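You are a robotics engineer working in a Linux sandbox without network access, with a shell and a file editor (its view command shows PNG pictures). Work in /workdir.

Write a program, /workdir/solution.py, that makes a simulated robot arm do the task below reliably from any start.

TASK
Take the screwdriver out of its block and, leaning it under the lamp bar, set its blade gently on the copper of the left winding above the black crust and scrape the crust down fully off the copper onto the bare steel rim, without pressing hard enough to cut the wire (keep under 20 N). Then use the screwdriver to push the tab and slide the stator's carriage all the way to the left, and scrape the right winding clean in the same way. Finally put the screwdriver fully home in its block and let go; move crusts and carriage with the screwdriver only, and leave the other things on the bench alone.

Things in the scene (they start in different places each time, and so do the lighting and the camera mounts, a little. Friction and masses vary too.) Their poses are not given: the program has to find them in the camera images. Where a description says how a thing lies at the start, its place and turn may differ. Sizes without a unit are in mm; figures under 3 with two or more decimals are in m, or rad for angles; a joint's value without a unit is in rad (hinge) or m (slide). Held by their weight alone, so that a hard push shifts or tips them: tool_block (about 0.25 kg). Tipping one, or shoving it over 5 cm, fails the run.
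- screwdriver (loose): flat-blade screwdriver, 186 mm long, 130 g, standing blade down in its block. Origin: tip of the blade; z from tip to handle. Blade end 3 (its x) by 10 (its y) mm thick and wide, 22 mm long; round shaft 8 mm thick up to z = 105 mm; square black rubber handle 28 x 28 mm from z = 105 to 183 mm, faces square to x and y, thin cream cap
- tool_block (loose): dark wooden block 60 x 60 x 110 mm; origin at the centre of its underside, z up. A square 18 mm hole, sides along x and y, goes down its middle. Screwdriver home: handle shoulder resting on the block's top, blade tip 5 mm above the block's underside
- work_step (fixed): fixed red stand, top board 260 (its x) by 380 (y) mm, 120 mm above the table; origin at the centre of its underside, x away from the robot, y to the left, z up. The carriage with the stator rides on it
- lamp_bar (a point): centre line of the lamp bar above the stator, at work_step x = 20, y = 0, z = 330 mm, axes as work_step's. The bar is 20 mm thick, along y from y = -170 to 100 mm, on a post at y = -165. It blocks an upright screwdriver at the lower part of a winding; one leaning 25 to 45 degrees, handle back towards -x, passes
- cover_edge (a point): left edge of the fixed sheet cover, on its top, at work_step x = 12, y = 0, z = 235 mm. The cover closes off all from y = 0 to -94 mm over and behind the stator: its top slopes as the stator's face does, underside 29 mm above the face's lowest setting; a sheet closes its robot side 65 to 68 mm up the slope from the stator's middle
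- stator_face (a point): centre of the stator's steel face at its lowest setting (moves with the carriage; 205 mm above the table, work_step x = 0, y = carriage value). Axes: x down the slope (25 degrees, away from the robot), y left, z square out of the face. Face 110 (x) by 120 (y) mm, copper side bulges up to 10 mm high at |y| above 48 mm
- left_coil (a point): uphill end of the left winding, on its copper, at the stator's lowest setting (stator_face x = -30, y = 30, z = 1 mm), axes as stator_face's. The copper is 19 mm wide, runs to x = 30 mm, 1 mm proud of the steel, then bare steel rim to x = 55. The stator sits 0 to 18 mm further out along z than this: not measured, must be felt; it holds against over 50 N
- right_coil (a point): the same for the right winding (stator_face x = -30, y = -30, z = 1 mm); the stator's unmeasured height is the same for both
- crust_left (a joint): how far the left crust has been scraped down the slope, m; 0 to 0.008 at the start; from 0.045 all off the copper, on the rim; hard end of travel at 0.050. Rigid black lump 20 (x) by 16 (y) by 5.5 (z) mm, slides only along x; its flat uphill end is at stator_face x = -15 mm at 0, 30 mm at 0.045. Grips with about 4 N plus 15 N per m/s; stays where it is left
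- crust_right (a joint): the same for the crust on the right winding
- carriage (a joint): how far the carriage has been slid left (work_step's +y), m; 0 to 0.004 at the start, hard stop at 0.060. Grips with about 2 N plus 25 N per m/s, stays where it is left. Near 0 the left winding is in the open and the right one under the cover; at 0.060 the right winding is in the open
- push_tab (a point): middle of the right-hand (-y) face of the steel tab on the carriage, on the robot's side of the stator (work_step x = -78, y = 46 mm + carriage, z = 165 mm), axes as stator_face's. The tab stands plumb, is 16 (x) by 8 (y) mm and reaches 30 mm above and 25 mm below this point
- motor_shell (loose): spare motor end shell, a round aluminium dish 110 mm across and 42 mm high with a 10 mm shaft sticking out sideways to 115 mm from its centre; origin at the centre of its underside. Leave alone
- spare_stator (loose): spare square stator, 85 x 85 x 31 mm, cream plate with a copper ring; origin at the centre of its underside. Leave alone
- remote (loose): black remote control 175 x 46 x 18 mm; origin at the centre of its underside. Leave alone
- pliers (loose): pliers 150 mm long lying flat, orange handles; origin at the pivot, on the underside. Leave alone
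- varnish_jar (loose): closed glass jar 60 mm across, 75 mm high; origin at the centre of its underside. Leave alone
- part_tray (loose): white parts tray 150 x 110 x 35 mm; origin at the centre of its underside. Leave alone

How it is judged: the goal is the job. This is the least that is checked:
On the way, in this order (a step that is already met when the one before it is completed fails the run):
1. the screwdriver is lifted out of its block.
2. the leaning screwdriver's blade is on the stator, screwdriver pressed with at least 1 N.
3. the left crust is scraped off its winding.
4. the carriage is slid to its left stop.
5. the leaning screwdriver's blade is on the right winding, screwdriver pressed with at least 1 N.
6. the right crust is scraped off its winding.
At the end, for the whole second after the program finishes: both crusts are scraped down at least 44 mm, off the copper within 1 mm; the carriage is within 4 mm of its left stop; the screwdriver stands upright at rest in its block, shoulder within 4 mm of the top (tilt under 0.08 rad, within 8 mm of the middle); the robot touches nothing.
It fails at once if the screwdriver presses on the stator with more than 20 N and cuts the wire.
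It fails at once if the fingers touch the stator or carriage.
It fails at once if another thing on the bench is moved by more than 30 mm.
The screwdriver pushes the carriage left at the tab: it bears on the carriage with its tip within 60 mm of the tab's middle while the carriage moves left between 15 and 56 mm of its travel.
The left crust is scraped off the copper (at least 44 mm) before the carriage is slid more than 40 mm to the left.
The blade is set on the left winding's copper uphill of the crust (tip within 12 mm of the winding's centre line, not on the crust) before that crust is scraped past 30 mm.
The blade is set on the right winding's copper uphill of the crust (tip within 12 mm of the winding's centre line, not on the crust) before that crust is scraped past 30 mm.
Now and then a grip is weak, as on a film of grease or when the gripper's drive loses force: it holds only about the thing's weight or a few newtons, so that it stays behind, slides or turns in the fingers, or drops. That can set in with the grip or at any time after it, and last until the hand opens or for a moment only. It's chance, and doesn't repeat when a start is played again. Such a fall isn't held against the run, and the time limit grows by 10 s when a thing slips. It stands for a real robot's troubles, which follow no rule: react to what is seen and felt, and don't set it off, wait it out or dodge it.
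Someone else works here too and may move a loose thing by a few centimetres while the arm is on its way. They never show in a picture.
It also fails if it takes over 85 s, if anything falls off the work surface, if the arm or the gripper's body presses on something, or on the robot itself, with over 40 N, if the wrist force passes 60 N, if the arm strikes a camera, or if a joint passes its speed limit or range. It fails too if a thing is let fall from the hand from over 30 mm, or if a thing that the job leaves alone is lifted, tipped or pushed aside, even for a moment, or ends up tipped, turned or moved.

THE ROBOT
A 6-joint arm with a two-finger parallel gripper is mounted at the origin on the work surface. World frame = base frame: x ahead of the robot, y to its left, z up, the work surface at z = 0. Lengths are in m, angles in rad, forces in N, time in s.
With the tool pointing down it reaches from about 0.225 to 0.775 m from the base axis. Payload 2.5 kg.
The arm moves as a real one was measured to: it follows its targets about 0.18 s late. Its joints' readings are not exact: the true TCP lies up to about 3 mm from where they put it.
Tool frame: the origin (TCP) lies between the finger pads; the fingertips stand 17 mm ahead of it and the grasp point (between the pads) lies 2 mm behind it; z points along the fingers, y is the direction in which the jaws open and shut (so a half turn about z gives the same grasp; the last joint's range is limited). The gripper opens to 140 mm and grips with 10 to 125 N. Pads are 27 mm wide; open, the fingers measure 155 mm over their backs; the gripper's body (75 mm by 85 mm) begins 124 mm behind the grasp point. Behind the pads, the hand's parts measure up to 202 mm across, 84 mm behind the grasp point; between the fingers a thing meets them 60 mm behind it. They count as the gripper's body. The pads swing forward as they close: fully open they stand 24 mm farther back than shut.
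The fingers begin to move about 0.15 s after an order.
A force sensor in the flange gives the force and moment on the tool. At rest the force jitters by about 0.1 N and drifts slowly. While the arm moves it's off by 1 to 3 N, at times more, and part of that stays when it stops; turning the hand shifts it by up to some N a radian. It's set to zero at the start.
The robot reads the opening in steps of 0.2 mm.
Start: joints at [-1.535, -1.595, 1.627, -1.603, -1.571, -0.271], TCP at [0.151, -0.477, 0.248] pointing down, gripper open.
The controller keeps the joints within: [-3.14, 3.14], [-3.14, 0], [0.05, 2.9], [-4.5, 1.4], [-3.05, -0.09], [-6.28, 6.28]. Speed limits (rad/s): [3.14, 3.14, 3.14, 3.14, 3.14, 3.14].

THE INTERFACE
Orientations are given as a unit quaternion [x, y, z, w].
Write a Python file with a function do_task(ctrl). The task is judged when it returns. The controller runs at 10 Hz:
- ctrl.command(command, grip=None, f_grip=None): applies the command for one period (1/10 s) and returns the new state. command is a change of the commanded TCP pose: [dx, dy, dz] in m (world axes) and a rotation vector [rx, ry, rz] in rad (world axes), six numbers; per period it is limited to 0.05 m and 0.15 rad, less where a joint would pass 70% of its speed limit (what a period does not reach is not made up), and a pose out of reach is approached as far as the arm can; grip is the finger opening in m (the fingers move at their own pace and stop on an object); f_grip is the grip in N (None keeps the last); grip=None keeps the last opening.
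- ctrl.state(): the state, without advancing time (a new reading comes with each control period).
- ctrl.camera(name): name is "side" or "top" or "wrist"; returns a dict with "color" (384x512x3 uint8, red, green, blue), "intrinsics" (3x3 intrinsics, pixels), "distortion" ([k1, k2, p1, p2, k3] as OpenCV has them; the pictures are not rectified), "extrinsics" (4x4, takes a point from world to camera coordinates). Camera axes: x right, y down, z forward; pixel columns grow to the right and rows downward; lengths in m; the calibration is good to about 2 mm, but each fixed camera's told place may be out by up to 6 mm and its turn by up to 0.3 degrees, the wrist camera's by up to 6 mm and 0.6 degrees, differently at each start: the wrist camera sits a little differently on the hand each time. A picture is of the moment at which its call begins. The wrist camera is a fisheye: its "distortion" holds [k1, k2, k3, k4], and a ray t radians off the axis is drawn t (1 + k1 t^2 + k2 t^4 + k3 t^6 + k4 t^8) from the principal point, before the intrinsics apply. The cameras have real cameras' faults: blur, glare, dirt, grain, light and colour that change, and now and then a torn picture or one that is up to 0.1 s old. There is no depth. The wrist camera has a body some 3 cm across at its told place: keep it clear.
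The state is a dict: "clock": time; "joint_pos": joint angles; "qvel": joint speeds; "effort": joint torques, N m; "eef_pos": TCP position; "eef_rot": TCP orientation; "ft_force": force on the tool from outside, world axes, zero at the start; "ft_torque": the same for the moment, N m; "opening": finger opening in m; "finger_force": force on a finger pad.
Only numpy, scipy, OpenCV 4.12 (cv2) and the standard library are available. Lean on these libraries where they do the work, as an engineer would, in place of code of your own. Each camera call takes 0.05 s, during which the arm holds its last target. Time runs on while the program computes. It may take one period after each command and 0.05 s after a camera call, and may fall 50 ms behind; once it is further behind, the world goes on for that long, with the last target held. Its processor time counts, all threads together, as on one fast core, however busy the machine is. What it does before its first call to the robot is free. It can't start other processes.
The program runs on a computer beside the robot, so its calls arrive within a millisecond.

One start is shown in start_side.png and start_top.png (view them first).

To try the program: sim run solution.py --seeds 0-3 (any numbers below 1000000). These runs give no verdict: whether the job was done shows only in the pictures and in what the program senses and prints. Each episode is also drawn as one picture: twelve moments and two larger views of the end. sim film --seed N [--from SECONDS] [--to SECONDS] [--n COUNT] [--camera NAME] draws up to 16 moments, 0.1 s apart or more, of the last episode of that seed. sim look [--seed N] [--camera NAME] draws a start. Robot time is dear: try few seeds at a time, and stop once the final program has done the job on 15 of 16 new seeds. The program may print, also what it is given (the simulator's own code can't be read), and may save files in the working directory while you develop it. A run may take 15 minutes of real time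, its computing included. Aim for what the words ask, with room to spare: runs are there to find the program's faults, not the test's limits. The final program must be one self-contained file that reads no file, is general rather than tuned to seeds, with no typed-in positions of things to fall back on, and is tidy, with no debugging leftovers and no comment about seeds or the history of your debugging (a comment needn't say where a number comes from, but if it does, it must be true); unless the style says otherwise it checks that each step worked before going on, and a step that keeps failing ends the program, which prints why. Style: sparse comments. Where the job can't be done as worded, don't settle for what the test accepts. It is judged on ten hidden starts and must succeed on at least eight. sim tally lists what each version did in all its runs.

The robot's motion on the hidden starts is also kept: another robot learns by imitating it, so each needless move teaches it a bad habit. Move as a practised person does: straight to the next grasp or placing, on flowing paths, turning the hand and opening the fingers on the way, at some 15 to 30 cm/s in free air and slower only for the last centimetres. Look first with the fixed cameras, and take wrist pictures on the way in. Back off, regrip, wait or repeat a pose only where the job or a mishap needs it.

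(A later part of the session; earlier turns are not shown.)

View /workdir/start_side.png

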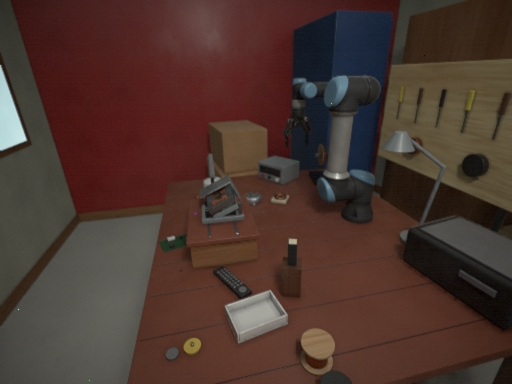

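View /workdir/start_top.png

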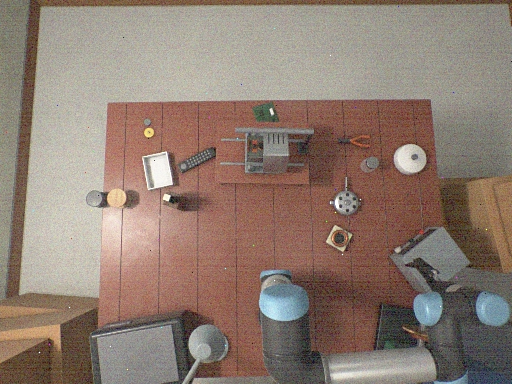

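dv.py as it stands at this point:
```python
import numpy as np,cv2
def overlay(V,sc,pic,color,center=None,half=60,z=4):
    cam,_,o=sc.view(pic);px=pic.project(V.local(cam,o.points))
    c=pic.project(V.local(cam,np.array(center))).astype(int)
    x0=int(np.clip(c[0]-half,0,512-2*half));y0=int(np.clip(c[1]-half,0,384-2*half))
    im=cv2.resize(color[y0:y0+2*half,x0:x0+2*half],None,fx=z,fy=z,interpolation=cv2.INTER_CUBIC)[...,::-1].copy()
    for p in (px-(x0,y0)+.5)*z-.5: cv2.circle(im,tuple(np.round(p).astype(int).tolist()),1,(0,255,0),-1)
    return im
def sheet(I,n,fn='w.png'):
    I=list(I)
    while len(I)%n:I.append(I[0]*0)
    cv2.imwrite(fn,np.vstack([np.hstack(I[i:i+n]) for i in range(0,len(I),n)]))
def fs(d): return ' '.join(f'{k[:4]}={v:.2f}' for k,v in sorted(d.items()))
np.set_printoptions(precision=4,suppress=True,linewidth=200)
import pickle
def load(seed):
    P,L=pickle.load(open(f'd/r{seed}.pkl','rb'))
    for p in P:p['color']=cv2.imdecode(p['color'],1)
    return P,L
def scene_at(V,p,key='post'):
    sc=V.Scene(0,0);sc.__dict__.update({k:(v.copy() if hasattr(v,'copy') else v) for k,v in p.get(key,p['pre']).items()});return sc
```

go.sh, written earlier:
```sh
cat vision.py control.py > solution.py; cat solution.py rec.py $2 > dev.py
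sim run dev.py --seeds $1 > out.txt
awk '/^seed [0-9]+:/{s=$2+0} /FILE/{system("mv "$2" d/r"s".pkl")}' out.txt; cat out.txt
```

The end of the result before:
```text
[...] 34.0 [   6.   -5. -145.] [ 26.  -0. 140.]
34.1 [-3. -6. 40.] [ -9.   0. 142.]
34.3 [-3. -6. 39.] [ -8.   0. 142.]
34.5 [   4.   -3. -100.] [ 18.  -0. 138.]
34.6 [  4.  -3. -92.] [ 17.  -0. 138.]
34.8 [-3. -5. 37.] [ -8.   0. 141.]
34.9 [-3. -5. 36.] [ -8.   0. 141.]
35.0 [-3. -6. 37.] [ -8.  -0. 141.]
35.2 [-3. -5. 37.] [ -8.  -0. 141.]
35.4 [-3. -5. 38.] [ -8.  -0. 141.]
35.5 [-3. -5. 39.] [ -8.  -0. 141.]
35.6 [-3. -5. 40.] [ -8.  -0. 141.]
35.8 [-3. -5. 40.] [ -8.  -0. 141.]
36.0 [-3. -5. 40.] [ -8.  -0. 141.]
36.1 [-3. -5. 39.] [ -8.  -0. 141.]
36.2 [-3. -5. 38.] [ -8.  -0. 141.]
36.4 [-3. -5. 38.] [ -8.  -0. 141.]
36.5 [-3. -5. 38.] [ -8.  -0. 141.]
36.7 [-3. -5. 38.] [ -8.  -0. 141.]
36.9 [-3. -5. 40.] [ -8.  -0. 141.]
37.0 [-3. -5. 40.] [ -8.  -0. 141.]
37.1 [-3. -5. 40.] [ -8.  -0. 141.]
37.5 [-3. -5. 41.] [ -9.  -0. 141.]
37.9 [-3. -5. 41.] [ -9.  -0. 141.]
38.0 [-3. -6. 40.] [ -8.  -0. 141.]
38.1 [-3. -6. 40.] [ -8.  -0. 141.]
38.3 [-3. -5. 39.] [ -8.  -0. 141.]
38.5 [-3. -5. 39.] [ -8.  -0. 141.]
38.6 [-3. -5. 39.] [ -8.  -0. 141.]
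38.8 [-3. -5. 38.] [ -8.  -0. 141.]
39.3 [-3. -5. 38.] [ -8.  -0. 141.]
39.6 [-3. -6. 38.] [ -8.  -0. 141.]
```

```bash
cd /workdir && cat > dip.py <<'E'
_c0=_C.command
def _cmd(s,c,grip=None,f=None):
    j=s.job;t=j.arm.state['clock'];s.ev=getattr(s,'ev',{})
    if j.scene.held and not j.loose:
        x,y,z=j.tip('stand')
        if -.06<y<0 and j.scene['left']<.02: s.ev.setdefault(1,t)
        if j.scene['right']>.04 and y<-.2: s.ev.setdefault(2,t)
    on=any(0<=t-e<.35 for e in s.ev.values())
    return _c0(s,c,.02797 if on else grip,10 if on else f)
_C.command=_cmd
E
echo "INJECT dips" >> all.txt; sh go.sh 305 dip.py; python3 chk.py 305
```

```text
seed 305: ran (45.46 s, 0.21 s of it while the program computed)
  peaks : {'wrist_N': 10.27, 'joint_speed': 0.41}
    6.5 s: scraping the left winding: the grip went weak
    touch 20.4 [-20.6  29.9   0.6] crust 0.0014 0.004 h 0.0162
    24.2 s: the left crust is on the rim, its stop felt at 52 mm
      leave 24.2 [35.7 30.2  0.8]
    28.4 s: the carriage is at the left, its stop felt at 60 mm
      leave 28.4 [-80.2 101.3 179.8]
    touch 31.4 [-18.8 -30.    1.3] crust 0.0472 0.0068 h 0.0162
    35.2 s: the right crust is on the rim, its stop felt at 52 mm
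      leave 35.2 [ 35.8 -29.7   0.9]
    37.3 s: putting the screwdriver home: the grip went weak
    Both windings are scraped and the screwdriver is home.
    grip 0.8:63.9/0 3.4:54.0/0 3.5:29.2/0 3.6:26.6/107 6.5:27.0/76 6.7:28.0/1 7.1:26.4/107 14.2:36.3/0 14.3:61.3/0 14.4:63.9/0 15.2:54.0/0 15.2:29.2/0 15.3:26.6/107 37.3:27.0/76 37.5:28.0/5 37.9:26.6/107 42.8:36.5/0 42.9:61.3/0 43.0:63.9/0
    FILE d/r_453230.pkl end 43.9
1 run
305 clear bar/post/cover [ 20. 126.  24.] block [-0.19 -0.41] peak 10.0 at end-8.8; before 10.0
```

```bash
cd /workdir && python3 -m pyflakes solution.py; awk 'length>120' solution.py; md5sum solution.py; sim run solution.py --seeds 310-313 | tee -a final2.txt | grep -v -e printed: -e drawn | sed "s/(forces.*limit)//"
```

```text
dc2510d9e60a1195adf99a6996b9f7c0  solution.py
seed 310: ran (31.55 s)
  peaks : {'wrist_N': 11.27, 'joint_speed': 0.38}
    13.2 s: the left crust is on the rim, its stop felt at 51 mm
    17.4 s: the carriage is at the left, its stop felt at 61 mm
    23.9 s: the right crust is on the rim, its stop felt at 51 mm
    Both windings are scraped and the screwdriver is home.
seed 311: ran (33.0 s)
  peaks : {'wrist_N': 11.23, 'joint_speed': 0.35}
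    13.9 s: the left crust is on the rim, its stop felt at 51 mm
    18.1 s: the carriage is at the left, its stop felt at 60 mm
    24.6 s: the right crust is on the rim, its stop felt at 51 mm
    Both windings are scraped and the screwdriver is home.
seed 312: ran (31.55 s)
  peaks : {'wrist_N': 9.79, 'joint_speed': 0.38}
    12.3 s: the left crust is on the rim, its stop felt at 51 mm
    16.5 s: the carriage is at the left, its stop felt at 61 mm
    23.1 s: the right crust is on the rim, its stop felt at 51 mm
    Both windings are scraped and the screwdriver is home.
seed 313: ran (40.5 s)
  peaks : {'wrist_N': 10.65, 'joint_speed': 0.37}
    5.3 s: scraping the left winding: the grip went weak
    20.6 s: the left crust is on the rim, its stop felt at 51 mm
    24.8 s: the carriage is at the left, its stop felt at 60 mm
    31.4 s: the right crust is on the rim, its stop felt at 51 mm
    Both windings are scraped and the screwdriver is home.
4 run
```

```bash
cd /workdir && sim run solution.py --seeds 314-317 | tee -a final2.txt | grep -v -e printed: -e drawn | sed "s/(forces.*limit)//"
```

```text
seed 314: ran (33.1 s)
  peaks : {'wrist_N': 10.86, 'joint_speed': 0.36}
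    13.9 s: the left crust is on the rim, its stop felt at 51 mm
    18.1 s: the carriage is at the left, its stop felt at 60 mm
    24.6 s: the right crust is on the rim, its stop felt at 51 mm
    Both windings are scraped and the screwdriver is home.
seed 315: ran (32.9 s)
  peaks : {'wrist_N': 9.66, 'joint_speed': 0.36}
    13.9 s: the left crust is on the rim, its stop felt at 51 mm
    18.1 s: the carriage is at the left, its stop felt at 60 mm
    24.9 s: the right crust is on the rim, its stop felt at 52 mm
    Both windings are scraped and the screwdriver is home.
seed 316: ran (32.55 s)
  peaks : {'wrist_N': 10.48, 'joint_speed': 0.36}
    13.8 s: the left crust is on the rim, its stop felt at 51 mm
    18.0 s: the carriage is at the left, its stop felt at 61 mm
    24.4 s: the right crust is on the rim, its stop felt at 51 mm
    Both windings are scraped and the screwdriver is home.
seed 317: ran (30.4 s)
  peaks : {'wrist_N': 8.56, 'joint_speed': 0.36}
    11.7 s: the left crust is on the rim, its stop felt at 51 mm
    15.8 s: the carriage is at the left, its stop felt at 60 mm
    22.2 s: the right crust is on the rim, its stop felt at 51 mm
    Both windings are scraped and the screwdriver is home.
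4 run
```

```bash
cd /workdir && sim run solution.py --seeds 318-321 | tee -a final2.txt | grep -v -e printed: -e drawn | sed "s/(forces.*limit)//"
```

```text
seed 318: ran (33.85 s)
  peaks : {'wrist_N': 10.26, 'joint_speed': 0.37}
    14.3 s: the left crust is on the rim, its stop felt at 52 mm
    18.5 s: the carriage is at the left, its stop felt at 60 mm
    25.1 s: the right crust is on the rim, its stop felt at 51 mm
    Both windings are scraped and the screwdriver is home.
seed 319: ran (32.55 s)
  peaks : {'wrist_N': 10.51, 'joint_speed': 0.36}
    4.0 s: scraping the left winding: the grip went weak
    13.6 s: the left crust is on the rim, its stop felt at 51 mm
    17.6 s: the carriage is at the left, its stop felt at 60 mm
    24.1 s: the right crust is on the rim, its stop felt at 51 mm
    Both windings are scraped and the screwdriver is home.
seed 320: ran (32.0 s)
  peaks : {'wrist_N': 11.62, 'joint_speed': 0.34}
    13.8 s: the left crust is on the rim, its stop felt at 51 mm
    17.9 s: the carriage is at the left, its stop felt at 60 mm
    24.2 s: the right crust is on the rim, its stop felt at 50 mm
    Both windings are scraped and the screwdriver is home.
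seed 321: ran (30.8 s)
  peaks : {'wrist_N': 11.19, 'joint_speed': 0.34}
    11.8 s: the left crust is on the rim, its stop felt at 51 mm
    16.0 s: the carriage is at the left, its stop felt at 60 mm
    22.5 s: the right crust is on the rim, its stop felt at 51 mm
    Both windings are scraped and the screwdriver is home.
4 run
```

```bash
cd /workdir && sim run solution.py --seeds 322-325 | tee -a final2.txt | grep -v -e printed: -e drawn | sed "s/(forces.*limit)//"
python3 - <<'E'
import cv2,re,numpy as np
from dv import sheet
I=[];J=[]
for sd,f in re.findall(r'seed (\d+) drawn, picture: (\S+)',open('final2.txt').read()):
    a=cv2.imread(f)
    t=cv2.resize(a[775:1025,720:1120],None,fx=1.25,fy=1.25,interpolation=cv2.INTER_CUBIC);cv2.putText(t,sd,(3,18),0,.7,(0,255,255),2)
    t[-130:,:130]=cv2.resize(a[865:925,272:332],(130,130),interpolation=cv2.INTER_CUBIC);I.append(t)
sheet(I,4)
E
```

View /workdir/w.png

```text
seed 322: ran (31.95 s)
  peaks : {'wrist_N': 11.26, 'joint_speed': 0.37}
    13.2 s: the left crust is on the rim, its stop felt at 51 mm
    17.3 s: the carriage is at the left, its stop felt at 60 mm
    23.9 s: the right crust is on the rim, its stop felt at 51 mm
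    Both windings are scraped and the screwdriver is home.
seed 323: ran (31.6 s)
  peaks : {'wrist_N': 8.86, 'joint_speed': 0.36}
    12.6 s: the left crust is on the rim, its stop felt at 51 mm
    16.7 s: the carriage is at the left, its stop felt at 60 mm
    23.1 s: the right crust is on the rim, its stop felt at 51 mm
    Both windings are scraped and the screwdriver is home.
seed 324: ran (32.25 s)
  peaks : {'wrist_N': 11.35, 'joint_speed': 0.34}
    13.7 s: the left crust is on the rim, its stop felt at 51 mm
    17.9 s: the carriage is at the left, its stop felt at 60 mm
    24.2 s: the right crust is on the rim, its stop felt at 50 mm
    Both windings are scraped and the screwdriver is home.
seed 325: ran (30.55 s)
  peaks : {'wrist_N': 9.52, 'joint_speed': 0.36}
    11.7 s: the left crust is on the rim, its stop felt at 51 mm
    15.8 s: the carriage is at the left, its stop felt at 60 mm
    22.4 s: the right crust is on the rim, its stop felt at 51 mm
    Both windings are scraped and the screwdriver is home.
4 run
```

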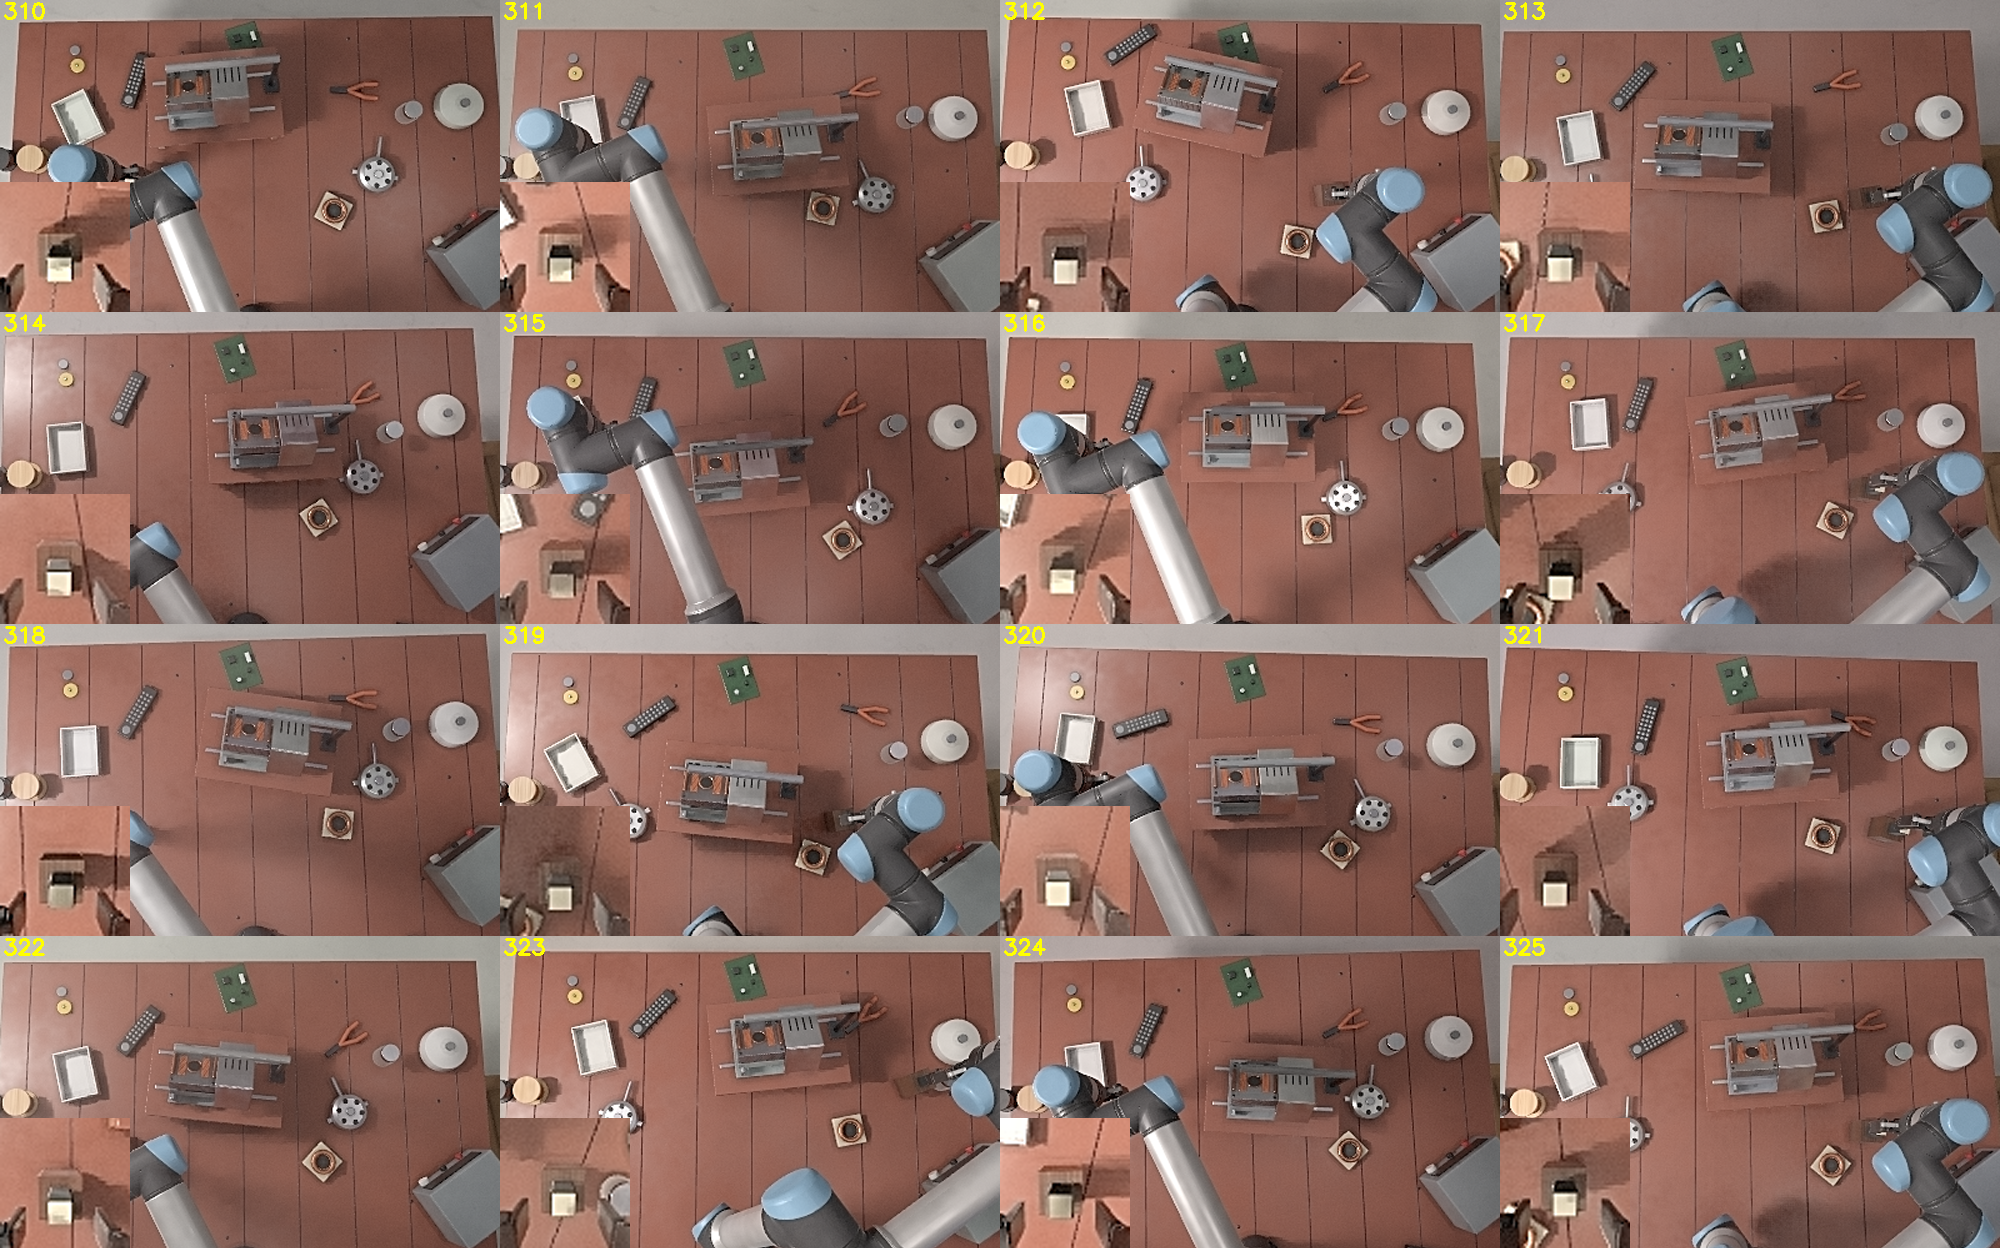

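```bash
cd /workdir && python3 - <<'E'
import cv2,re,subprocess,numpy as np
from dv import sheet
I=[]
for sd,t in re.findall(r'seed (\d+): ran.*?([\d.]+) s: the right crust',open('final2.txt').read(),re.S):
    t=float(t)+.6
    f=subprocess.run(f'sim film --seed {sd} --from {t-3.9} --to {t} --n 2 --camera wrist',shell=True,capture_output=True,text=True).stdout.split()[-1]
    a=cv2.imread(f);im=cv2.resize(np.hstack([a[190:245,x+265:x+325] for x in(0,600)]),None,fx=4,fy=4,interpolation=cv2.INTER_CUBIC);cv2.putText(im,sd,(3,18),0,.7,(0,255,255),2);I.append(im)
sheet(I,4)
E
sim tally | tail -12; md5sum solution.py; grep -n -i -e seed -e pickle -e 'open(' solution.py
```

View /workdir/w.png

```text
version 23, dev.py: 1 runs, on seeds 203; peak wrist force 10 N, highest fall 0 mm, largest shift of a thing to be left alone 0 mm
version 24, dev.py: 1 runs, on seeds 203; peak wrist force 10 N, highest fall 0 mm, largest shift of a thing to be left alone 0 mm
version 25, dev.py: 1 runs, on seeds 13; peak wrist force 11 N, highest fall 0 mm, largest shift of a thing to be left alone 0 mm
version 26, dev.py: 1 runs, on seeds 13; peak wrist force 10 N, highest fall 0 mm, largest shift of a thing to be left alone 0 mm
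version 27, dev.py: 1 runs, on seeds 203; peak wrist force 11 N, highest fall 0 mm, largest shift of a thing to be left alone 0 mm
version 28, dev.py: 2 runs, on seeds 11,13; peak wrist force 16 N, highest fall 0 mm, largest shift of a thing to be left alone 0 mm
version 29, solution.py: 8 runs, on seeds 300-307; peak wrist force 24 N, highest fall 0 mm, largest shift of a thing to be left alone 0 mm
version 30, dev.py: 1 runs, on seeds 305; peak wrist force 10 N, highest fall 0 mm, largest shift of a thing to be left alone 0 mm
version 31, dev.py: 1 runs, on seeds 305; peak wrist force 10 N, highest fall 0 mm, largest shift of a thing to be left alone 0 mm
version 32, dev.py: 1 runs, on seeds 305; peak wrist force 30 N, highest fall 0 mm, largest shift of a thing to be left alone 0 mm
version 33, dev.py: 1 runs, on seeds 305; peak wrist force 10 N, highest fall 0 mm, largest shift of a thing to be left alone 0 mm
version 34, solution.py as it stands: 16 runs, on seeds 310-325; peak wrist force 12 N, highest fall 0 mm, largest shift of a thing to be left alone 0 mm
dc2510d9e60a1195adf99a6996b9f7c0  solution.py
```

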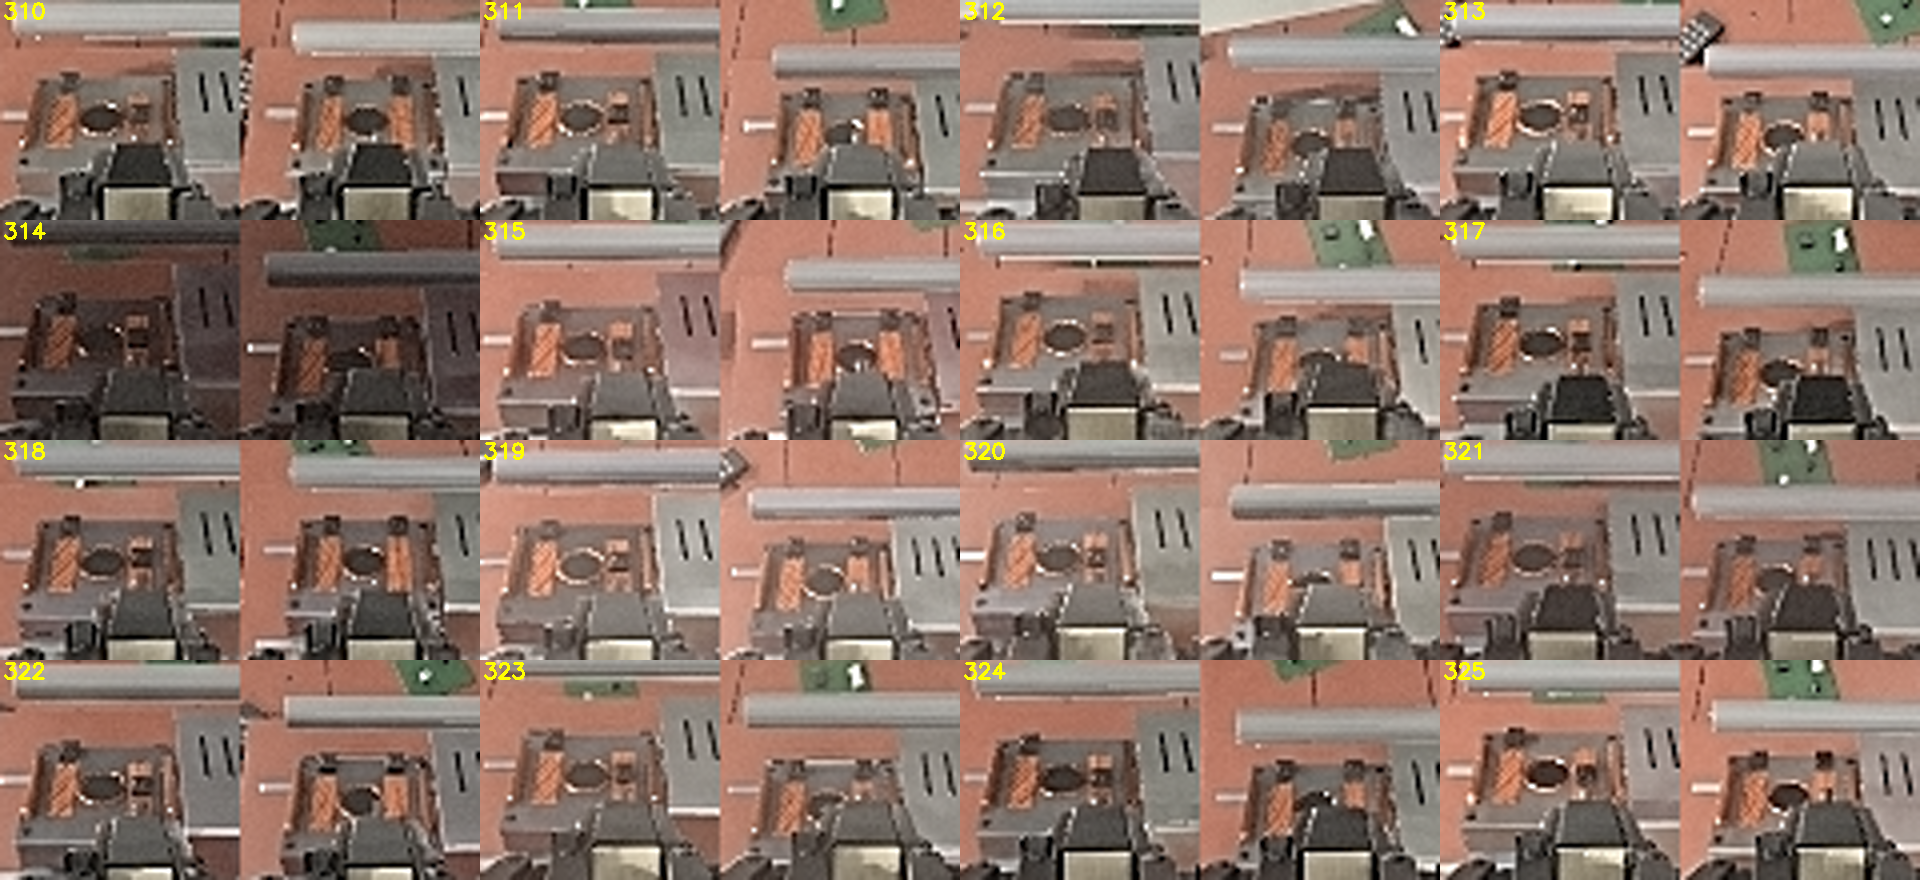

